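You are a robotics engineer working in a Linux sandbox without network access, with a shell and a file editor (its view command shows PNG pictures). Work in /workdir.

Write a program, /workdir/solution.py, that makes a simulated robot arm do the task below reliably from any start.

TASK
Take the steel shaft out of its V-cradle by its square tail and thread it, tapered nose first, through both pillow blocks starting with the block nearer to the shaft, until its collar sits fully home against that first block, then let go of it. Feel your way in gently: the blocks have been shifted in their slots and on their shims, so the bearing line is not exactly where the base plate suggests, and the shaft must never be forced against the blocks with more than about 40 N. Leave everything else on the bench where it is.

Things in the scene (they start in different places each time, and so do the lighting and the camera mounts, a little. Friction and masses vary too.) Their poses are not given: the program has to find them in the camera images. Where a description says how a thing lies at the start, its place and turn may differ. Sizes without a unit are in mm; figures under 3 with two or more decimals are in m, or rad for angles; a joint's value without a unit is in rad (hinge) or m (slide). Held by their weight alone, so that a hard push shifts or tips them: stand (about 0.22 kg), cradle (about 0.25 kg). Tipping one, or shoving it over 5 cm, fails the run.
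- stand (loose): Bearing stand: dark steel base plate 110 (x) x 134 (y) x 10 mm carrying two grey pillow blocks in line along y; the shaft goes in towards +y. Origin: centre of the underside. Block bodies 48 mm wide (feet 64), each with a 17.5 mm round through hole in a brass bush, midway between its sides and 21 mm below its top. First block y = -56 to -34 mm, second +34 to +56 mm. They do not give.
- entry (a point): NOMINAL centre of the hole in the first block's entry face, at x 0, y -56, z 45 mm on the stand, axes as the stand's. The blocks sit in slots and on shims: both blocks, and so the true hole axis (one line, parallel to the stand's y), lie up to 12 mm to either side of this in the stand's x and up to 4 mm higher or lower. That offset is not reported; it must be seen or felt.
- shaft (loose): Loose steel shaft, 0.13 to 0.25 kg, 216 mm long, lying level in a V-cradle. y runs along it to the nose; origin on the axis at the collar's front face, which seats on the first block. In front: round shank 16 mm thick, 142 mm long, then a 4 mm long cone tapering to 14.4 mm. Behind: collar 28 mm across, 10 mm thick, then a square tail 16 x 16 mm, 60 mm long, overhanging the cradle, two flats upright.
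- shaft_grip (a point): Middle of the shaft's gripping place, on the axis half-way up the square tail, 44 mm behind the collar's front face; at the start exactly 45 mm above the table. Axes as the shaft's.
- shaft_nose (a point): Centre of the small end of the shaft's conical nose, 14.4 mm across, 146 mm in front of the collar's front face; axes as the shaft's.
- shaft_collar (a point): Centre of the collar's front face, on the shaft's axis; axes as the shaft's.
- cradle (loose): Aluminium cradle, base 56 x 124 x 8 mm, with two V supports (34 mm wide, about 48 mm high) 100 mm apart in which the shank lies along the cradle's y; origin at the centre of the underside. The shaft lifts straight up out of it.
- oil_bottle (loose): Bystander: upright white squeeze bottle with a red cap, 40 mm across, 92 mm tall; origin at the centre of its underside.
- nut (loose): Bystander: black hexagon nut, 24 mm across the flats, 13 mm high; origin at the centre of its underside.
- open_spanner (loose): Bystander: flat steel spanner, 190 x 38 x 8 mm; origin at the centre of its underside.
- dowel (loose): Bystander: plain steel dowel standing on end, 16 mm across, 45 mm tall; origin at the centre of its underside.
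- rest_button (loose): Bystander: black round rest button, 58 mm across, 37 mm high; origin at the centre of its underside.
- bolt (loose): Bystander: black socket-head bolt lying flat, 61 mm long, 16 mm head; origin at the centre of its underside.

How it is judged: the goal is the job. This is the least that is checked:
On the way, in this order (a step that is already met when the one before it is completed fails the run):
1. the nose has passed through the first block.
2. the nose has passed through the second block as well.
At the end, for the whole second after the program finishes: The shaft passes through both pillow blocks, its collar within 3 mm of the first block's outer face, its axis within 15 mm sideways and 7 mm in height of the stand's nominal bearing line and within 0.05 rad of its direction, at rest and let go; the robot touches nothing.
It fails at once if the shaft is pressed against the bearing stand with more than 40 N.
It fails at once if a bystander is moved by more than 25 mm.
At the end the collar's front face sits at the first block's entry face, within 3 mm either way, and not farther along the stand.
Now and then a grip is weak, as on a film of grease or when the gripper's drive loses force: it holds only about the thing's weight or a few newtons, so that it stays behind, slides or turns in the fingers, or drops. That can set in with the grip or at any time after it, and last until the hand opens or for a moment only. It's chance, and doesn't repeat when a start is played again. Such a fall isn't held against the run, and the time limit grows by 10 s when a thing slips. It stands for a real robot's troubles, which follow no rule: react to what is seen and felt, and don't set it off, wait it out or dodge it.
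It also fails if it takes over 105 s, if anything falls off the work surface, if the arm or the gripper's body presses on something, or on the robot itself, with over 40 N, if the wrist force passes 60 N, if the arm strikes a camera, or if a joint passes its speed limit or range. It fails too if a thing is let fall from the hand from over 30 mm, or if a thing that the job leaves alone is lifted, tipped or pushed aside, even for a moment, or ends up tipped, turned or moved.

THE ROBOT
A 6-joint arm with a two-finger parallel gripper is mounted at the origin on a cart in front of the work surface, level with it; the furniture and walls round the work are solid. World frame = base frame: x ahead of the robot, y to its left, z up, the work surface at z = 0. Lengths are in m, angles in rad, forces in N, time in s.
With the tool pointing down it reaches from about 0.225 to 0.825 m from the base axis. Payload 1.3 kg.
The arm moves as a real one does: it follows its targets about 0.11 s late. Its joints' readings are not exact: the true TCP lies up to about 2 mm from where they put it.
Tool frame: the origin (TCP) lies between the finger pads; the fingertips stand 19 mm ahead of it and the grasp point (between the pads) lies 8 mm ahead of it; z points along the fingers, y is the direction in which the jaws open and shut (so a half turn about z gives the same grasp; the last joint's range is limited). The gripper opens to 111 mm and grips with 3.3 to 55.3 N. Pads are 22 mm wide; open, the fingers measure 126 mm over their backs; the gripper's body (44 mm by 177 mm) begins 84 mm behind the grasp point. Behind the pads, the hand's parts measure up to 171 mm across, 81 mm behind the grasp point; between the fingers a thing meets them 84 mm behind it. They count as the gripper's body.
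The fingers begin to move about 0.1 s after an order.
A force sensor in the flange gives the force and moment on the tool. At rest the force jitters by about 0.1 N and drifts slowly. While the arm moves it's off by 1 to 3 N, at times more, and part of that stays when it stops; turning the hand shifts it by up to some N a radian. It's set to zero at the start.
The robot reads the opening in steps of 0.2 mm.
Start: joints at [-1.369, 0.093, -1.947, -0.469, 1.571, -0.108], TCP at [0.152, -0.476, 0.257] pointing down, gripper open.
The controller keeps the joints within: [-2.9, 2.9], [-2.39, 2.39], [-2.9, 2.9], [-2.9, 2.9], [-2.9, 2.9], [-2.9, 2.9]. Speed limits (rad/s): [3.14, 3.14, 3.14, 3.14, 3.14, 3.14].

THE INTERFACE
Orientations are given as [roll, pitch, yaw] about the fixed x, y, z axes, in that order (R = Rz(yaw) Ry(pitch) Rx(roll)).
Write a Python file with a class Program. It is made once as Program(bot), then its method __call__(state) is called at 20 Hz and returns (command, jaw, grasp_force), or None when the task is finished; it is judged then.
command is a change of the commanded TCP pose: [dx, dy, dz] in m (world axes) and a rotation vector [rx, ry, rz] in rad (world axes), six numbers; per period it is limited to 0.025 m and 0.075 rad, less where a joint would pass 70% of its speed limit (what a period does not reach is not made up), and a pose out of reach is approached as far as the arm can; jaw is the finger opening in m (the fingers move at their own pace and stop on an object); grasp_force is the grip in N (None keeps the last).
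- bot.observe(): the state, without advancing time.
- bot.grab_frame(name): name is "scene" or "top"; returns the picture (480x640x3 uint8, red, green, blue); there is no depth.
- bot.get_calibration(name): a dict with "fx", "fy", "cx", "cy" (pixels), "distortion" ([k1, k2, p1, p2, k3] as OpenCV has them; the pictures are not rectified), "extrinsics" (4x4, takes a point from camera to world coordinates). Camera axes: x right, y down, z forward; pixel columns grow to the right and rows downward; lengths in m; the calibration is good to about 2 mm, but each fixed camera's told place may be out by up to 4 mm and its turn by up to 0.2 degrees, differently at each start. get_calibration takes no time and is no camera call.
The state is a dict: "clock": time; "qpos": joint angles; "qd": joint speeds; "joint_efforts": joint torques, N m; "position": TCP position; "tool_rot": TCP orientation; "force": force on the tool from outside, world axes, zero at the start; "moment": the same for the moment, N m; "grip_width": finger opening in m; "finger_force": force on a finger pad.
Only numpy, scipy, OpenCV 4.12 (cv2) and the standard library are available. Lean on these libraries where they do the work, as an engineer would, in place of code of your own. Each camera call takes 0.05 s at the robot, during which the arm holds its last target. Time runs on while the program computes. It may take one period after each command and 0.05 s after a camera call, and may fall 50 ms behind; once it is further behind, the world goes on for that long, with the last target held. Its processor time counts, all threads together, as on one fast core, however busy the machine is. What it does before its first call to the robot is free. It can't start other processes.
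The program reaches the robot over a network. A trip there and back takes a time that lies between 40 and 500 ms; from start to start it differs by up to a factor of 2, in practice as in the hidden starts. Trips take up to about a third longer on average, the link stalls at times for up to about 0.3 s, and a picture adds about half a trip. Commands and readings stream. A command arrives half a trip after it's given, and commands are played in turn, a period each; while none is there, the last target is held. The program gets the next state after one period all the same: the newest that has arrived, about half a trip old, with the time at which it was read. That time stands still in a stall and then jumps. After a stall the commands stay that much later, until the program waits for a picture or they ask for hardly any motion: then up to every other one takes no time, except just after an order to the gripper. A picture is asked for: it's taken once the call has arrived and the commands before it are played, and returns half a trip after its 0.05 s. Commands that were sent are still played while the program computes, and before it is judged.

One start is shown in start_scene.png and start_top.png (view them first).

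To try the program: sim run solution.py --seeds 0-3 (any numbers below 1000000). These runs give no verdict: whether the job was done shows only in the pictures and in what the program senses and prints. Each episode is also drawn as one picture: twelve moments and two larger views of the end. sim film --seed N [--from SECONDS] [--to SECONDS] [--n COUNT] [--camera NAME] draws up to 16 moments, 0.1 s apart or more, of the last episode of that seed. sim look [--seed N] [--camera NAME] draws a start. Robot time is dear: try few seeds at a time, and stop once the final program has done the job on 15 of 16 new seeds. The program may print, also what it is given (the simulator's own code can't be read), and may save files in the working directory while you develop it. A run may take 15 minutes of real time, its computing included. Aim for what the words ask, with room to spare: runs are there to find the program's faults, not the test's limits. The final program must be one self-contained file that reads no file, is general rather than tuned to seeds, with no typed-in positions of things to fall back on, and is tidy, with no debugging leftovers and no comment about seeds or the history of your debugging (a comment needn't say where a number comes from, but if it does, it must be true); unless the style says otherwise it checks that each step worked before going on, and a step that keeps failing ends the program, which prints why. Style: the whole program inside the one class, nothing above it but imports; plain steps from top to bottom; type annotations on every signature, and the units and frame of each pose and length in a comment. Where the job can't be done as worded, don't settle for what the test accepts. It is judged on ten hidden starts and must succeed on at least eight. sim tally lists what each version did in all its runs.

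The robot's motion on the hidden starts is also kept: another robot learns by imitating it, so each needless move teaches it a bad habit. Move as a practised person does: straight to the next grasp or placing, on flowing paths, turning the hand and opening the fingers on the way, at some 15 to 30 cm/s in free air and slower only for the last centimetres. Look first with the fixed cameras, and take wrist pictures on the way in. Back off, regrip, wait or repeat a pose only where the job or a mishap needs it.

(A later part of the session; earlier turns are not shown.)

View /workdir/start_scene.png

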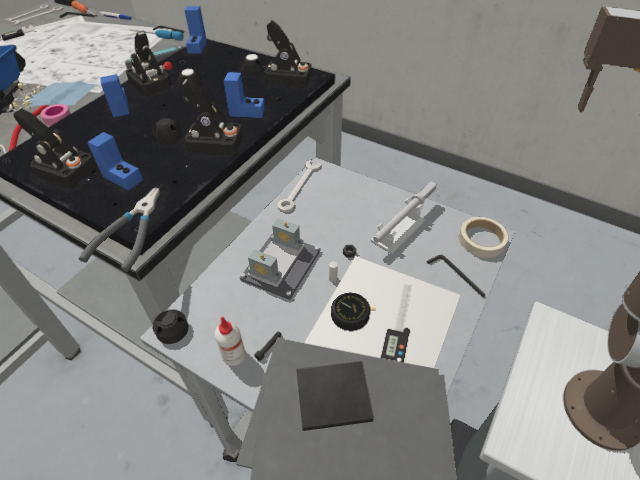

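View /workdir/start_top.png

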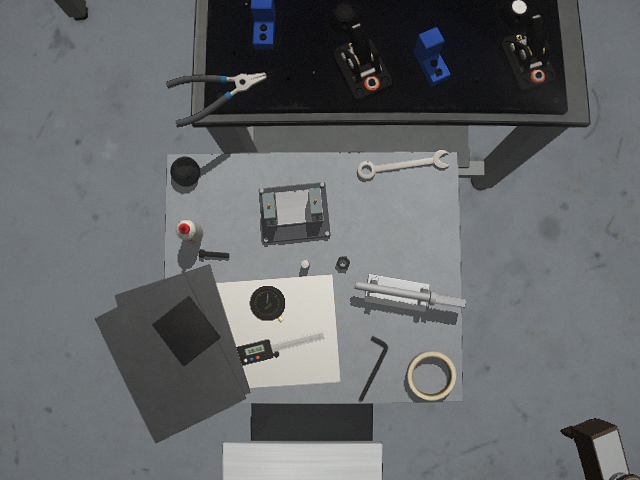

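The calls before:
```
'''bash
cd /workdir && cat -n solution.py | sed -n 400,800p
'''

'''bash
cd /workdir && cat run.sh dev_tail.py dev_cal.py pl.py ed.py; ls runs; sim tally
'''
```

```text
   400	        self.lead = self.lead * np.exp(-self.PERIOD / self.INTEGRAL_TIME) + self.FRICTION * (self.sliding - drifted)
   401	        sent = self.forward(joints + self.lead)
   402	        step = np.r_[(sent - self.sent)[:3, 3], Rotation.from_matrix(sent[:3, :3] @ self.sent[:3, :3].T).as_rotvec()]
   403	        self.target, self.sent = pose, sent
   404	        self.joints.append(joints)
   405	        return step, self.jaw, self.grip_force
   406	
   407	    def forward(self, q: np.ndarray) -> np.ndarray:
   408	        """The TCP pose (world frame) for joint angles (rad)."""
   409	        slopes = np.cumsum([q[1], -q[2], q[3]])
   410	        links = np.array([self.UPPER_ARM, self.FOREARM, self.WRIST])
   411	        wrist = self.frame([links @ np.sin(slopes), self.SIDE_STEP, self.BASE + links @ np.cos(slopes)])
   412	        wrist[:3, :3] = Rotation.from_euler("YXZ", [slopes[2] - np.pi / 2, q[4] - np.pi / 2, -q[5]]).as_matrix() * [1, -1, -1]
   413	        return self.frame([0, 0, 0], q[0]) @ wrist @ self.frame([0, 0, self.TOOL])
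   414	
   415	    def inverse(self, pose: np.ndarray) -> np.ndarray:
   416	        """The joint angles (rad, elbow up) for a TCP pose (world frame)."""
   417	        x, y, z = pose[:3, 3] - self.TOOL * pose[:3, 2]
   418	        swing = np.arctan2(y, x) - np.arcsin(self.SIDE_STEP / np.hypot(x, y))
   419	        tilt, lean, twist = Rotation.from_matrix((self.frame([0, 0, 0], -swing) @ pose)[:3, :3] * [1, -1, -1]).as_euler("YXZ")
   420	        out = np.sqrt(x * x + y * y - self.SIDE_STEP ** 2) - self.WRIST * np.cos(tilt)
   421	        up = z - self.BASE + self.WRIST * np.sin(tilt)
   422	        cosine = (out ** 2 + up ** 2 - self.UPPER_ARM ** 2 - self.FOREARM ** 2) / (2 * self.UPPER_ARM * self.FOREARM)
   423	        if abs(cosine) > 1 or abs(twist) > 2.85:
   424	            raise RuntimeError("the pose needed is out of the arm's reach")
   425	        bend = np.arccos(cosine)
   426	        shoulder = np.arctan2(out, up) - np.arctan2(self.FOREARM * np.sin(bend), self.UPPER_ARM + self.FOREARM * cosine)
   427	        return np.array([swing, shoulder, -bend, tilt + np.pi / 2 - shoulder - bend, lean + np.pi / 2, -twist])
   428	
   429	    @staticmethod
   430	    def frame(position: Any, yaw: float = 0.0, pitch: float = 0.0) -> np.ndarray:
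   431	        """A pose from a position (m), a turn about z and a rise of the y axis (rad)."""
   432	        c, s, cp, sp = np.cos(yaw), np.sin(yaw), np.cos(pitch), np.sin(pitch)
   433	        x, y, z = position
   434	        return np.array([[c, -s * cp, s * sp, x], [s, c * cp, -c * sp, y], [0, sp, cp, z], [0, 0, 0, 1]])
   435	
   436	    @staticmethod
   437	    def between(start: np.ndarray, end: np.ndarray, share: float) -> np.ndarray:
   438	        """The pose a share of the way from one pose to another (world frame)."""
   439	        pose = start + share * (end - start)
   440	        turn = Rotation.from_matrix(end[:3, :3] @ start[:3, :3].T).as_rotvec()
   441	        pose[:3, :3] = Rotation.from_rotvec(share * turn).as_matrix() @ start[:3, :3]
   442	        return pose
   443	
   444	    @staticmethod
   445	    def ease(share: float) -> float:
   446	        return (1 - np.cos(np.pi * np.clip(share, 0, 1))) / 2
   447	
   448	    @staticmethod
   449	    def numbers(pose: np.ndarray) -> np.ndarray:
   450	        """A shaft pose as x, y, z (m), yaw and pitch (rad), world frame."""
   451	        return np.r_[pose[:3, 3], np.arctan2(-pose[0, 1], pose[1, 1]), np.arcsin(pose[2, 1])]
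   452	
   453	    # ------------------------------------------------------------------ finding things
   454	
   455	    def look(self, *cameras: str) -> None:
   456	        self.frames = {name: self.bot.grab_frame(name) for name in cameras}
   457	        self.state = self.bot.observe()
   458	
   459	    def find_stand(self) -> None:
   460	        """Finds the dark plate with its bright shim from above, then fits the whole stand in both pictures."""
   461	        image, points = self.overhead(0.012, 0.004)
   462	        u, v = np.mgrid[-22:23, -22:23] * 4.0  # mm from the template's centre
   463	        best = (-1.0,)
   464	        for yaw in np.arange(-np.pi / 2, np.pi / 2, 0.06):
   465	            x, y = abs(u * np.cos(yaw) + v * np.sin(yaw)), abs(v * np.cos(yaw) - u * np.sin(yaw))
   466	            template = np.where((x < 33) & (y < 57), np.where(y < 34, 1.4, 0.8), 0) - ((x < 55) & (y < 67))
   467	            scores = cv2.matchTemplate(image, cv2.GaussianBlur(np.float32(template), (0, 0), 0.7), cv2.TM_CCOEFF_NORMED)
   468	            _, score, _, (column, row) = cv2.minMaxLoc(scores)
   469	            best = max(best, (score, *points[row + 22, column + 22, :2], yaw))
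   470	        self.choose("stand", self.STAND, [(*best[1:], shift, 0) for shift in np.linspace(-0.01, 0.01, 5)], ["top"], 5)
   471	        if self.fit("stand", 8).min() < 0.45:
   472	            raise RuntimeError("the bearing stand was not found in the pictures")
   473	
   474	    def follow_stand(self, shoved: bool) -> None:
   475	        """Updates the stand's place and turn from the top picture: it is light, and creeps or may have been shoved."""
   476	        place, before = slice(12, 15), self.x.copy()
   477	        if shoved:
   478	            self.choose("stand", 14, before[14] + np.linspace(-0.2, 0.2, 11), ["top"], 12)
   479	            rows = self.sensitivity(self.model("stand", "top")[2]).mean(1)[12:14]
   480	            self.x[12:14] += np.linalg.solve(rows.T, self.slide("stand", "top", 12)[1])
   481	        for sigmas in [self.COARSE] * (1 + shoved) + [self.FINE] * 2:
   482	            information, pull, fit = self.compare("stand", "top", sigmas)
   483	            self.x[place] += np.linalg.solve(information[place, place], pull[place])
   484	        if fit < 0.35:
   485	            self.x = before
   486	
   487	    def find_cradled_shaft(self) -> None:
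   488	        """Finds the shaft, level and 45 mm up in its cradle, and with it the end of the stand that it goes in at."""
   489	        self.choose("cradled", self.SHAFT, self.shaft_candidates(0.045), self.CAMERAS, 3)
   490	        self.expect(self.SHAFT, self.x[self.SHAFT], [0.05, 0.05, 1e-4, 0.03, 1e-3])
   491	        if self.fit("cradled", 3).mean() < 0.35:
   492	            raise RuntimeError("the shaft was not found in its cradle")
   493	        self.turned = np.linalg.solve(self.body_pose("stand", self.x), np.r_[self.x[17:20], 1])[1] > 0
   494	
   495	    def measure_hold(self) -> bool:
   496	        """Measures from above how the shaft lies sideways in the hand, and corrects self.in_hand.
   497	
   498	        Its shadow often hugs one side, so its line is taken mainly from the shading across the shank.
   499	        Returns whether the shank was seen.
   500	        """
   501	        self.look("top")
   502	        self.follow_stand(shoved=False)
   503	        shaft = self.hand() @ self.in_hand
   504	        x, y = np.mgrid[-20:20.1:0.25, 15:135:0.5]  # mm, shaft frame
   505	        uv = self.project("top", np.c_[x.ravel(), y.ravel(), 0 * x.ravel()] / 1000 @ shaft[:3, :3].T + shaft[:3, 3], self.x)
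   506	        # Every pixel's own place on the shaft: together they sample its cross-section finely.
   507	        pixels, first = np.unique(np.int32(np.round(uv)), axis=0, return_index=True)
   508	        off_centre = (pixels - uv[first]) @ np.linalg.inv([(uv[x.shape[1]] - uv[0]) / 0.25, (uv[1] - uv[0]) / 0.5])
   509	        x, y = x.flat[first] + off_centre[:, 0], y.flat[first] + off_centre[:, 1]
   510	        grey = self.frames["top"][np.clip(pixels[:, 1], 0, 479), np.clip(pixels[:, 0], 0, 639)].mean(1)
   511	        offsets = np.arange(-11, 11.01, 0.1)  # mm, shaft frame
   512	        at_nose, slope = np.meshgrid(offsets, np.arange(-0.03, 0.03, 0.001))
   513	        cost = np.zeros_like(slope)
   514	        for middle in (30, 60, 90, 120):  # mm, shaft frame
   515	            piece = abs(y - middle) < 15
   516	            for outline in (False, True):
   517	                misfit = self.shading_misfit(x[piece] - offsets[:, None], grey[piece], outline)
   518	                cost += np.interp(at_nose + slope * (middle - 1000 * self.NOSE), offsets, misfit) / 8
   519	        best = cost.argmin()
   520	        self.held = at_nose.flat[best], 1000 * slope.flat[best], cost.flat[best]
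   521	        seen = self.frame([at_nose.flat[best] / 1000, self.NOSE, 0], -slope.flat[best]) @ self.frame([0, -self.NOSE, 0])
   522	        if cost.flat[best] < -1.2:
   523	            self.in_hand = self.in_hand @ seen
   524	        return cost.flat[best] < -1.2
   525	
   526	    @staticmethod
   527	    def shading_misfit(across: np.ndarray, grey: np.ndarray, outline: bool) -> np.ndarray:
   528	        """How badly grey values match a lit 16 mm cylinder, for each row of distances from its axis (mm).
   529	
   530	        The measure is the logarithm of the share left unexplained: of the ridge alone, or out to beyond the outline.
   531	        """
   532	        inside, sine = np.clip((8 - abs(across)) / 1.9 + 0.5, 0, 1), np.clip(across / 8, -0.97, 0.97)
   533	        terms = [inside * np.sqrt(1 - sine ** 2), np.exp(-(across / 1.3) ** 2 / 2), inside]  # diffuse, highlight, ambient
   534	        if outline:
   535	            terms += [inside * sine, (1 - inside) * (across > 0), (1 - inside) * (across < 0)]  # side light, backgrounds
   536	        basis, weight = np.dstack(terms), np.clip(((9.8 if outline else 6.0) - abs(across)) / 0.5, 0, 1)
   537	        weighted = basis.transpose(0, 2, 1) * weight[:, None]
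   538	        levels = np.linalg.solve(weighted @ basis + 1e-4 * np.eye(len(terms)), weighted @ grey[:, None])
   539	        left = (weight * (grey - (basis @ levels)[..., 0]) ** 2).sum(1)
   540	        spread = (weight * (grey - (weight @ grey / weight.sum(1))[:, None]) ** 2).sum(1)
   541	        ridge = (levels[:, 0, 0] > 0) & (levels[:, :2, 0].sum(1) > 10)
   542	        return np.where(ridge, np.log((left + 1) / (spread + 1)), 0)
   543	
   544	    def is_home(self) -> bool:
   545	        """Whether the pictures show the collar against the first block."""
   546	        home = self.bore()
   547	        self.choose("loose", self.SHAFT, [self.numbers(home @ self.frame([0, -gap, 0])) for gap in np.arange(0, 0.03, 0.002)], self.CAMERAS, 0)
   548	        self.gap = -np.linalg.solve(home, np.r_[self.x[17:20], 1])[1]
   549	        return self.gap < 0.003
   550	
   551	    def find_loose_shaft(self) -> None:
   552	        """Finds the shaft wherever it has come to rest: on the bench, on the cradle or part of the way in."""
   553	        eye, options = self.calibration["top"]["extrinsics"][:3, 3], []
   554	        # The ways it may lie, as the collar's height (m, world z) and pitch: on the bench, level in the cradle, propped up.
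   555	        bench, cradle = (0.014, -0.042), (0.045, 0.0)
   556	        propped = [(z, (nose - z) / self.NOSE) for z in (0.022, 0.034, 0.046, 0.058) for nose in np.arange(0.008, 0.07, 0.015)]
   557	        for level in self.shaft_candidates(0.03):
   558	            collar = level[:3]  # m, world frame; it stays on the top camera's ray
   559	            options += [np.r_[eye + (collar - eye) * (eye[2] - z) / (eye[2] - collar[2]), level[3], pitch]
   560	                        for z, pitch in [bench, cradle] + propped if z - 0.07 * pitch > 0.005]
   561	        # In the first block alone its tail sags by the bore's play.
   562	        for depth in np.arange(0.012, self.NOSE + 0.004, 0.007):
   563	            for sag in (0.0,) if depth > self.GATES[1] + 0.004 else (0.06, 0.15):
   564	                options.append(self.numbers(self.bore() @ self.frame([0, 0.011, 0], 0, sag) @ self.frame([0, depth - 0.011 - self.NOSE, 0])))
   565	        self.choose("loose", self.SHAFT, options, self.CAMERAS, 3)
   566	        self.expect(self.SHAFT, self.x[self.SHAFT], [0.01, 0.01, 0.004, 0.03, 0.03])
   567	        self.fit("loose", 3)
   568	        self.raw = self.x[17:].copy()
   569	        # Where it lies on something known, that fixes its height and pitch better than the pictures do.
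   570	        pose = self.x[self.SHAFT].copy()
   571	        for (z, pitch), low, high in ((bench, 0.0, 0.020), (cradle, 0.040, 0.050)):
   572	            if low < pose[2] < high and abs(pose[4] - pitch) < 0.06:
   573	                pose[[2, 4]] = z, pitch
   574	        self.expect(self.SHAFT, pose, [0.01, 0.01, 1e-4, 0.03, 1e-3])
   575	        self.fits = self.fit("loose", 2)
   576	        if self.fits.mean() < 0.3:
   577	            raise RuntimeError("the shaft was not found again")
   578	        shaft = np.linalg.solve(self.bore(), self.body_pose("shaft", self.x))  # bore frame
   579	        miss = shaft[:3, 3] - shaft[:3, 1] * shaft[1, 3] / shaft[1, 1]  # m, bore frame: where its axis crosses the entry face
   580	        depth = (shaft @ [0, self.NOSE, 0, 1])[1]
   581	        if depth > 0.004 and np.linalg.norm(miss) < 0.009:
   582	            through = self.frame([0, depth - self.NOSE, 0]) if depth > self.GATES[1] + 0.004 else self.frame(-miss) @ shaft
   583	            self.x[self.SHAFT] = self.numbers(self.bore() @ through)
   584	
   585	    def overhead(self, height: float, grid: float) -> tuple[np.ndarray, np.ndarray]:
   586	        """The top picture as a grey map of a level plane (m, world z) within reach, and its points (m, world frame)."""
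   587	        x, y = np.meshgrid(np.arange(0.15, 0.9, grid), np.arange(-0.55, 0.45, grid), indexing="ij")
   588	        points = np.dstack([x, y, np.full_like(x, height)])
   589	        grey = cv2.GaussianBlur(cv2.cvtColor(self.frames["top"], cv2.COLOR_RGB2GRAY), (0, 0), 250 * grid)
   590	        return cv2.remap(np.float32(grey), np.float32(self.project("top", points, self.x)), None, cv2.INTER_LINEAR), points
   591	
   592	    def shaft_candidates(self, height: float) -> list[np.ndarray]:
   593	        """The three level poses at a height (m, world z) whose outline best follows the top picture's edges, as numbers()."""
   594	        grid, margin, middle = 0.0025, 45, 38  # m; map cells; mm, shaft frame
   595	        image, points = self.overhead(height, grid)
   596	        dx, dy = (cv2.Sobel(image, -1, *order, scale=1 / 8) / (0.04 * (image + 20)) for order in ((0, 1), (1, 0)))
   597	        dark = np.clip(100 - image, 0, 40).astype(np.int16)
   598	        # What the picture should show where: kind, x, y (mm, shaft frame).
   599	        shank, tail = np.arange(6, 142, 12), np.arange(-64, -12, 10)
   600	        marks = [("side", x, y) for x in (-8, 8) for y in (*shank, *tail)] + 3 * [("side", -14, -5), ("side", 14, -5)]
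   601	        marks += [("end", x, y) for x in (-4, 0, 4) for y in (-70, -10, 0, 146)]
   602	        marks += [("end", x, y) for x in (-11, 11) for y in (-10, 0)]
   603	        marks += [("smooth", x, y) for x in (-3, 3) for y in shank[1:]] + 2 * [("flat", 0, y) for y in tail[1:]]
   604	        offsets = (np.array([mark[1:] for mark in marks]) - [0, middle]) / 1000 / grid
   605	        h, w = np.array(image.shape) - 2 * margin
   606	        found = []
   607	        for yaw in np.arange(0, np.pi, 0.045):
   608	            c, s = np.cos(yaw), np.sin(yaw)
   609	            across, along = (np.int16(cv2.convertScaleAbs(cv2.addWeighted(dx, a, dy, b, 0), alpha=40)) for a, b in ((c, s), (-s, c)))
   610	            side, smooth = np.clip(across - along, -40, 40), -np.minimum(along, 40) - dark
   611	            maps = {"side": side, "end": -side, "smooth": smooth, "flat": smooth - np.minimum(across, 40)}
   612	            for sign in (1, -1):
   613	                score = np.zeros((h, w), np.int16)
   614	                for (kind, _, _), (i, j) in zip(marks, np.round(sign * offsets @ [[c, s], [-s, c]]).astype(int) + margin):
   615	                    score += maps[kind][i:i + h, j:j + w]
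   616	                _, peak, _, (column, row) = cv2.minMaxLoc(score)
   617	                origin = points[row + margin, column + margin] - sign * middle / 1000 * np.array([-s, c, 0])
   618	                found.append((peak, np.r_[origin, yaw if sign > 0 else yaw - np.pi, 0]))
   619	        kept: list[np.ndarray] = []
   620	        for _, pose in sorted(found, key=lambda entry: -entry[0]):
   621	            if len(kept) < 3 and all(np.linalg.norm((pose - other) * [1, 1, 1, 0.08, 0]) > 0.012 for other in kept):
   622	                kept.append(pose)
   623	        return kept
   624	
   625	    # ------------------------------------------------------------------ fitting models to the pictures
   626	
   627	    def expect(self, part: slice, values: Any, spread: list[float]) -> None:
   628	        """Starts a part of the estimate afresh from values and standard deviations (m and rad)."""
   629	        self.x[part] = values
   630	        self.cov[part, :] = self.cov[:, part] = 0
   631	        self.cov[part, part] = np.diag(np.square(spread))
   632	
   633	    def choose(self, body: str, part: slice | int, options: Any, cameras: Any, reach: int) -> float:
   634	        """Sets a part of the estimate to the option that explains the pictures best, and returns its score."""
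   635	        scores = []
   636	        for self.x[part] in options:
   637	            scores.append(np.mean([self.slide(body, camera, reach)[0] for camera in cameras]))
   638	        self.x[part] = options[np.argmax(scores)]
   639	        self.scores = np.array(scores)
   640	        return max(scores)
   641	
   642	    def fit(self, body: str, reach: int) -> np.ndarray:
   643	        """Updates the estimate from a body that lies within reach (pixels) of it in both pictures.
   644	
   645	        Returns the share of each picture's detail that the model explains.
   646	        """
   647	        prior, known = self.x.copy(), np.linalg.inv(self.cov)
   648	        shifts = np.concatenate([self.slide(body, camera, reach)[1] for camera in self.CAMERAS])
   649	        rows = np.vstack([self.sensitivity(self.model(body, camera)[2]).mean(1).T for camera in self.CAMERAS])
   650	        noise = np.diag(np.repeat(5 * np.array(self.FIT_ERROR[body]), 2) ** 2)
   651	        self.x = prior + self.cov @ rows.T @ np.linalg.solve(rows @ self.cov @ rows.T + noise, shifts)
   652	        for sigmas in [self.COARSE] * 2 + [self.FINE] * 3:
   653	            if self.dbg is not None: self.dbg = []
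   654	            information, pull, fits = map(np.array, zip(*(self.compare(body, camera, sigmas) for camera in self.CAMERAS)))
   655	            self.cov = np.linalg.inv(known + information.sum(0))
   656	            self.x = self.x + self.cov @ (pull.sum(0) + known @ (prior - self.x))
   657	        return fits
   658	
   659	    def slide(self, body: str, camera: str, reach: int) -> tuple[float, np.ndarray]:
   660	        """The best share of detail explained on sliding the model by up to reach pixels, and that shift (pixels)."""
   661	        sigmas = (1.0, 3.0)
   662	        names, polygons, pixels = self.model(body, camera)
   663	        corner, size, mask, basis, stiffness = self.render(names, polygons, pixels(self.x), sigmas, self.hidden(body, camera))
   664	        image = self.patch(camera, corner - reach, size + 2 * reach, sigmas)
   665	        windows = np.lib.stride_tricks.sliding_window_view(image, (2 * reach + 1,) * 2, (0, 1))[mask].reshape(len(basis), -1)
   666	        sums = basis.T @ windows
   667	        explained = (sums * np.linalg.solve(basis.T @ basis + stiffness, sums)).sum(0).reshape(2, -1).sum(0)
   668	        score = explained / (np.einsum("ij,ij->j", windows, windows).reshape(2, -1).sum(0) + 4 * len(basis))
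   669	        row, column = divmod(score.argmax(), 2 * reach + 1)
   670	        return score.max(), np.array([column, row]) - reach
   671	
   672	    def compare(self, body: str, camera: str, sigmas: tuple[float, float]) -> tuple[np.ndarray, np.ndarray, float]:
   673	        """One picture's normal equations for self.x, and the share of its detail explained.
   674	
   675	        The faces' colours are solved for, and places that do not match (shadows, clutter) count for less.
   676	        """
   677	        names, polygons, pixels = self.model(body, camera)
   678	        uv = pixels(self.x)
   679	        corner, size, mask, basis, stiffness = self.render(names, polygons, uv, sigmas, self.hidden(body, camera))
   680	        full = self.patch(camera, corner, size, sigmas)
   681	        image, basis = full[mask], basis.astype(float)
   682	        weight, energy = np.ones(len(basis)), np.zeros(mask.shape, np.float32)
   683	        for _ in range(3):
   684	            to_colours = np.linalg.solve(basis.T * weight @ basis + stiffness, basis.T * weight)
   685	            colours = to_colours @ image
   686	            residual = image - basis @ colours
   687	            energy[mask] = (residual ** 2).sum(1)
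   688	            weight = 1 / (1 + cv2.GaussianBlur(energy, (0, 0), 1.5)[mask] / self.ROB ** 2)
   689	        # The estimate can move the model in the picture in only a few ways; redraw it nudged along each.
   690	        motion = self.sensitivity(pixels).reshape(len(self.x), -1) / np.sqrt(len(uv))
   691	        typical = np.full(len(self.x), 0.01)
   692	        typical[[14, 20, 21]] = 0.2
   693	        _, strength, modes = np.linalg.svd(motion * typical[:, None], full_matrices=False)
   694	        modes = modes[strength > 0.015 * strength[0]]
   695	        slopes = np.zeros((*mask.shape, 2, len(modes)), np.float32)
   696	        for k, mode in enumerate(modes):
   697	            nudge = 0.3 * np.sqrt(len(uv)) * mode.reshape(-1, 2)
   698	            ahead, behind = (self.paint(polygons, uv - corner + sign * nudge, size) for sign in (1, -1))
   699	            rows, columns = np.nonzero(ahead != behind)
   700	            change = colours[ahead[rows, columns]] - colours[behind[rows, columns]]
   701	            np.add.at(slopes[..., k], (rows // 4, columns // 4), np.float32(change / (16 * 0.6)))
   702	        slopes = self.band(slopes.reshape(*mask.shape, -1), sigmas, 0.25)[mask]
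   703	        slopes = (slopes - basis @ (to_colours @ slopes)).reshape(-1, len(modes))
   704	        weighted = slopes.T * np.repeat(weight, 2) / 100
   705	        normal = weighted @ slopes + 1e-3 * np.eye(len(modes))
   706	        noise = np.linalg.inv(normal) + self.FIT_ERROR[body][self.CAMERAS.index(camera)] ** 2 * np.eye(len(modes))
   707	        gain = motion @ modes.T @ np.linalg.inv(noise)
   708	        shift = np.linalg.solve(normal, weighted @ residual.ravel())
   709	        if self.dbg is not None:
   710	            R = np.zeros(mask.shape); R[mask] = residual[:, 0]; M = np.zeros(mask.shape); M[mask] = (basis @ colours)[:, 0]
   711	            self.dbg.append(np.hstack([cv2.getRectSubPix(self.frames[camera], tuple(size), tuple(corner + (size - 1) / 2))[..., 1], 128 + 4 * full[..., 0], 128 + 4 * M, 128 + 4 * R]))
   712	        return gain @ modes @ motion.T, gain @ shift, 1 - (residual ** 2).sum() / (image ** 2).sum()
   713	
   714	    def hidden(self, body: str, camera: str) -> np.ndarray | None:
   715	        """Pixels whose hull covers the stand, which may hide a part of a loose shaft."""
   716	        if body != "loose":
   717	            return None
   718	        corners = [(x, y * end, z, 1) for x in (-0.06, 0.06) for y in (-1, 1) for end, z in ((0.072, 0), (0.06, 0.072))]  # m, stand frame
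   719	        return self.project(camera, (corners @ self.body_pose("stand", self.x).T)[:, :3], self.x)
   720	
   721	    def render(self, names: list[str], polygons: Polygons, uv: np.ndarray, sigmas: tuple[float, float], hidden: np.ndarray | None) -> tuple:
   722	        """Draws a model: its window's corner and size (pixels), the mask of pixels on or beside it,
   723	        each colour's band-passed share of these, and a penalty on uneven shading round a cylinder."""
   724	        corner = np.floor(uv.min(0)).astype(int) - 5
   725	        w, h = size = np.ceil(uv.max(0)).astype(int) + 6 - corner
   726	        slots = ((np.arange(4 * h) // 4)[:, None] * w + np.arange(4 * w) // 4) * len(names) + self.paint(polygons, uv - corner, size)
   727	        cover = np.float32(np.bincount(slots.ravel(), minlength=h * w * len(names))).reshape(h, w, -1) / 16
   728	        mask = cv2.dilate(np.uint8(cover[..., 0] < 0.5), np.ones((5, 5)))
   729	        if hidden is not None:
   730	            cv2.fillConvexPoly(mask, cv2.convexHull(np.int32(np.round(hidden - corner))), 0)
   731	        mask = mask > 0
   732	        stiffness = 1e-4 * np.eye(len(names))
   733	        for i in range(self.STRIPS):
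   734	            trio = [f"strip {(i + k) % self.STRIPS}" for k in range(3)]
   735	            if all(name in names for name in trio):
   736	                rows = [names.index(name) for name in trio]
   737	                stiffness[np.ix_(rows, rows)] += self.SMOOTH * np.outer([1, -2, 1], [1, -2, 1])
   738	        return corner, size, mask, self.band(cover, sigmas, 0.25)[mask], stiffness
   739	
   740	    @staticmethod
   741	    def paint(polygons: Polygons, uv: np.ndarray, size: np.ndarray) -> np.ndarray:
   742	        """The colour numbers of a window, at 4 x 4 samples per pixel."""
   743	        corners = np.round(((uv + 0.5) * 12 - 0.5) * 4).astype(np.int32)
   744	        labels = np.zeros((size[1] * 12, size[0] * 12), np.uint8)
   745	        for label, rows in polygons:
   746	            cv2.fillConvexPoly(labels, corners[rows], label, cv2.LINE_8, 2)
   747	        return labels[1::3, 1::3]
   748	
   749	    def patch(self, camera: str, corner: np.ndarray, size: np.ndarray, sigmas: tuple[float, float]) -> np.ndarray:
   750	        """A window (pixels) of a picture as band-passed brightness and brassiness."""
   751	        rgb = cv2.getRectSubPix(self.frames[camera], tuple(size), tuple(corner + (size - 1) / 2), patchType=cv2.CV_32F)
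   752	        return self.band(rgb @ np.float32([[1 / 3, 0.8], [1 / 3, 0], [1 / 3, -0.8]]), sigmas)
   753	
   754	    @staticmethod
   755	    def band(image: np.ndarray, sigmas: tuple[float, float], blur: float = 0.0) -> np.ndarray:
   756	        return cv2.GaussianBlur(image, (0, 0), np.hypot(sigmas[0], blur)) - cv2.GaussianBlur(image, (0, 0), sigmas[1])
   757	
   758	    def sensitivity(self, pixels: Callable[[np.ndarray], np.ndarray]) -> np.ndarray:
   759	        """How a model's corners move (pixels) with each number of the estimate."""
   760	        uv = pixels(self.x)
   761	        return np.array([(pixels(self.x + step) - uv) / 1e-6 for step in 1e-6 * np.eye(len(self.x))])
   762	
   763	    def project(self, camera: str, points: np.ndarray, x: np.ndarray) -> np.ndarray:
   764	        """The pixels of points (m, world frame) under the estimate x."""
   765	        cal, error = self.calibration[camera], x[6 * self.CAMERAS.index(camera):][:6]
   766	        local = (points - cal["extrinsics"][:3, 3] - error[:3]) @ (cal["extrinsics"][:3, :3] @ cv2.Rodrigues(error[3:])[0])
   767	        ray = local[..., :2] / local[..., 2:]
   768	        k1, k2, _, _, k3 = cal["distortion"]
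   769	        r2 = (ray ** 2).sum(-1, keepdims=True)
   770	        return ray * (1 + r2 * (k1 + r2 * (k2 + r2 * k3))) * [cal["fx"], cal["fy"]] + [cal["cx"], cal["cy"]]
   771	
   772	    # ------------------------------------------------------------------ the models
   773	
   774	    def body_pose(self, body: str, x: np.ndarray) -> np.ndarray:
   775	        """The pose (world frame) of the stand, or else of the shaft, under the estimate x."""
   776	        return self.frame([x[12], x[13], 0], x[14]) if body == "stand" else self.frame(x[17:20], x[20], x[21])
   777	
   778	    def model(self, body: str, camera: str) -> tuple[list[str], Polygons, Callable[[np.ndarray], np.ndarray]]:
   779	        """What a camera sees of a body: its colours' names, its polygons from back to front,
   780	        and a function from an estimate to their corners (pixels)."""
   781	        eye = 1000 * np.linalg.solve(self.body_pose(body, self.x), self.calibration[camera]["extrinsics"][:, 3])[:3]
   782	        faces = self.stand_faces(eye) if body == "stand" else self.shaft_faces(body, eye)
   783	        a, b, c = (np.array([corners[i] for _, corners in faces]) for i in range(3))
   784	        faces = [face for face, seen in zip(faces, (np.cross(b - a, c - b) * (eye - a)).sum(1) > 0) if seen]
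   785	        names = ["background"] + sorted({name for name, _ in faces})
   786	        ends = np.cumsum([len(corners) for _, corners in faces])
   787	        polygons = [(names.index(name), slice(end - len(corners), end)) for (name, corners), end in zip(faces, ends)]
   788	        vertices = np.vstack([corners for _, corners in faces]) / 1000  # m, body frame
   789	        shifted = np.repeat([body == "stand" and "plate" not in name for name, _ in faces], np.diff(ends, prepend=0))
   790	        raised = shifted & (vertices[:, 2] > 0.02)
   791	
   792	        def pixels(x: np.ndarray) -> np.ndarray:
   793	            pose = self.body_pose(body, x)
   794	            points = vertices + np.outer(shifted, [x[15], 0, 0]) + np.outer(raised, [0, 0, x[16]])
   795	            return self.project(camera, points @ pose[:3, :3].T + pose[:3, 3], x)
   796	
   797	        return names, polygons, pixels
   798	
   799	    def stand_faces(self, eye: np.ndarray) -> Faces:
   800	        """The stand's faces (mm, stand frame, blocks unshifted), from back to front as seen from eye."""
```

```text
#!/bin/bash
# run.sh seeds tag [extra]
mkdir -p runs; cat solution.py dev_tail.py $3 > dev.py
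sim run dev.py --seeds $1 > log.txt; grep -v FILE log.txt
awk -v t=$2 '/^seed [0-9]+:/{s=$2;gsub(":","",s)} /FILE/{system("mv runs/"$2".pk runs/"t s".pk")}' log.txt

import pickle as _pk, time as _time
_Base=Program
class Program(_Base):
    def __init__(s,bot):
        super().__init__(bot); s.log=[]; s.pics=[]; s.tag='start'; s.notes={}
    def look(s,*a):
        super().look(*a); s.pics.append(dict(tag=s.tag,frames=s.frames,state=s.state,x=s.x.copy(),cov=s.cov.copy(),in_hand=s.in_hand.copy()))
    def __call__(s,st):
        try: r=super().__call__(st)
        except Exception:
            import traceback; print(traceback.format_exc()); r=None
        s.log.append(dict(st,target=s.target.copy(),joints=s.joints[-1].copy(),lead=s.lead.copy(),tag=s.tag,in_hand=s.in_hand.copy(),bore=s.bore(),unloaded=s.unloaded.copy()))
        if r is None:
            k='%.4f_%.4f'%tuple(s.calibration['top']['extrinsics'][:2,3])
            _pk.dump(dict(log=s.log,pics=s.pics,cal=s.calibration,notes=s.notes,x=s.x),open('/workdir/runs/%s.pk'%k,'wb')); print('FILE',k)
        return r
def _wrap(n):
    f=getattr(_Base,n)
    def g(s,*a,**k):
        old=s.tag; s.tag=n; r=yield from f(s,*a,**k); s.tag=old
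        print('%.1f %s -> %s'%(s.state['clock'],n,np.round(r*1000,2) if isinstance(r,float) else r)); return r
    setattr(Program,n,g)
import inspect as _i
for _n,_f in list(vars(_Base).items()):
    if _i.isgeneratorfunction(_f) and _n not in('job','glide','rest'): _wrap(_n)
np.set_printoptions(precision=2,suppress=True,linewidth=200)
def _mh(s):
    r=_Base.measure_hold(s); print('   held',np.array(s.held),r); return r
Program.measure_hold=_mh
def _ih(s):
    r=_Base.is_home(s); print('   home',r,s.scores[:8]); return r
Program.is_home=_ih
def _fl(s):
    _Base.find_loose_shaft(s); print('   loose',s.raw*1000,s.x[17:]*1000,s.fits)
Program.find_loose_shaft=_fl
def sweep(s):
    axes=s.bore()[:3,:3]; o=[]
    for ax in (0,2):
        rec=[]; sg=1; v=0; a=np.zeros(3); hits=[]
        for i in range(200):
            w=(s.wrench(3)-s.free); f=-(w[3:]@axes[:,1])/.21 if ax==0 else (w[3:]@axes[:,0])/.17
            n=s.nose(s.hand())[ax]
            if sg*f<-.35 and sg*(n-(hits[-1] if hits else -sg))>.0005:
                hits.append(n+f/800); sg=-sg
                if len(hits)==2: break
            a[ax]+=sg*.002*.05; yield s.command(s.hand_at(s.d0,s.aim0+a))
        c=np.mean(hits); o+=[c*1000,(hits[0]-hits[1])*1000]
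        s.aim0[ax]=c; yield from s.glide([],s.hand_at(s.d0,s.aim0),speed=.005); yield from s.rest(.3)
    print('   SWEEP x,width,z,width',np.array(o))
def _job(s):
    s.look(*s.CAMERAS); s.find_stand(); s.find_cradled_shaft(); print(s.x[12:]*1000)
    yield from s.grasp(); yield from s.carry()
    s.aim0=np.zeros(3); s.GATES=(0.0,0.090); d=s.depth
    s.NOSE0=s.NOSE
    g=s.push(s.aim0,np.zeros(2),.01)
    for c in g:
        yield c
        if d(s.target)>.011: break
    s.d0=d(s.target)
    if s.d0>.01:
        yield from s.rest(.3); yield from sweep(s)
    else: print('MISS')
Program.job=_job
import pickle,sys,numpy as np
from plot import plot
from scipy.spatial.transform import Rotation as Rot
def get(n):
    D=pickle.load(open(f'runs/{n}.pk','rb')); L=D['log']; A=lambda k:np.array([l[k] for l in L])
    H=np.tile(np.eye(4),(len(L),1,1)); H[:,:3,:3]=Rot.from_euler('xyz',A('tool_rot')).as_matrix(); H[:,:3,3]=A('position')
    return D,L,A,H
if __name__=='__main__':
    D,L,A,H=get(sys.argv[1]); t=A('clock'); B=np.linalg.inv(A('bore'))
    S=B@H@A('in_hand'); St=B@A('target')@A('in_hand'); N=S@[0,.146,0,1]*1000; Nt=St@[0,.146,0,1]*1000
    R=(H@A('in_hand'))[:,:3,:3]; F=np.einsum('ni,nij->nj',A('force'),R); M=np.einsum('ni,nij->nj',A('moment'),R)
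    k=np.ones(len(t),bool) if len(sys.argv)<3 else (t>float(sys.argv[2]))&(t<float(sys.argv[3]))
    plot(t[k],[('depth',np.c_[N[:,1],Nt[:,1]][k]),('nose x,z, target x,z',np.c_[N[:,[0,2]],Nt[:,[0,2]]][k],(-4,4)),('yaw,pitch mrad',1000*np.c_[-S[:,0,1],S[:,2,1]][k],(-15,15)),('F',F[k],(-6,4)),('M',M[k],(-.6,.5)),('pos',A('position')[k]),('grip',np.c_[A('grip_width')*1000,A('finger_force')][k])],tags=list(A('tag')[k]),H=200,name=sys.argv[4] if len(sys.argv)>4 else 'p.png')
class Ed:
    def __init__(s,f='solution.py'): s.f=f; s.s=open(f).read()
    def rep(s,a,b):
        assert s.s.count(a)==1,(s.s.count(a),a)
        s.s=s.s.replace(a,b)
    def cut(s,a,b,new):
        i=s.s.index(a); j=s.s.index(b,i); s.s=s.s[:i]+new+s.s[j:]
    def save(s): open(s.f,'w').write(s.s)
c0.pk
c1.pk
c10.pk
c11.pk
c12.pk
c13.pk
c14.pk
c15.pk
c2.pk
c3.pk
c4.pk
c5.pk
c6.pk
c7.pk
c8.pk
c9.pk
version 1, grab.py: 2 runs, on seeds 0-1; peak wrist force 0 N, highest fall 0 mm, largest shift of a thing to be left alone 5 mm
version 2, grab.py: 14 runs, on seeds 2-15; peak wrist force 0 N, highest fall 0 mm, largest shift of a thing to be left alone 8 mm
version 3, exp1.py: 1 runs, on seeds 5; peak wrist force 6 N, highest fall 0 mm, largest shift of a thing to be left alone 5 mm
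version 4, dev.py: 2 runs, on seeds 0-1; peak wrist force 6 N, highest fall 15 mm, largest shift of a thing to be left alone 5 mm
version 5, dev.py: 6 runs, on seeds 2-7; peak wrist force 6 N, highest fall 0 mm, largest shift of a thing to be left alone 5 mm
version 6, dev.py: 8 runs, on seeds 8-15; peak wrist force 6 N, highest fall 0 mm, largest shift of a thing to be left alone 5 mm
The program as it stands hasn't run.
```

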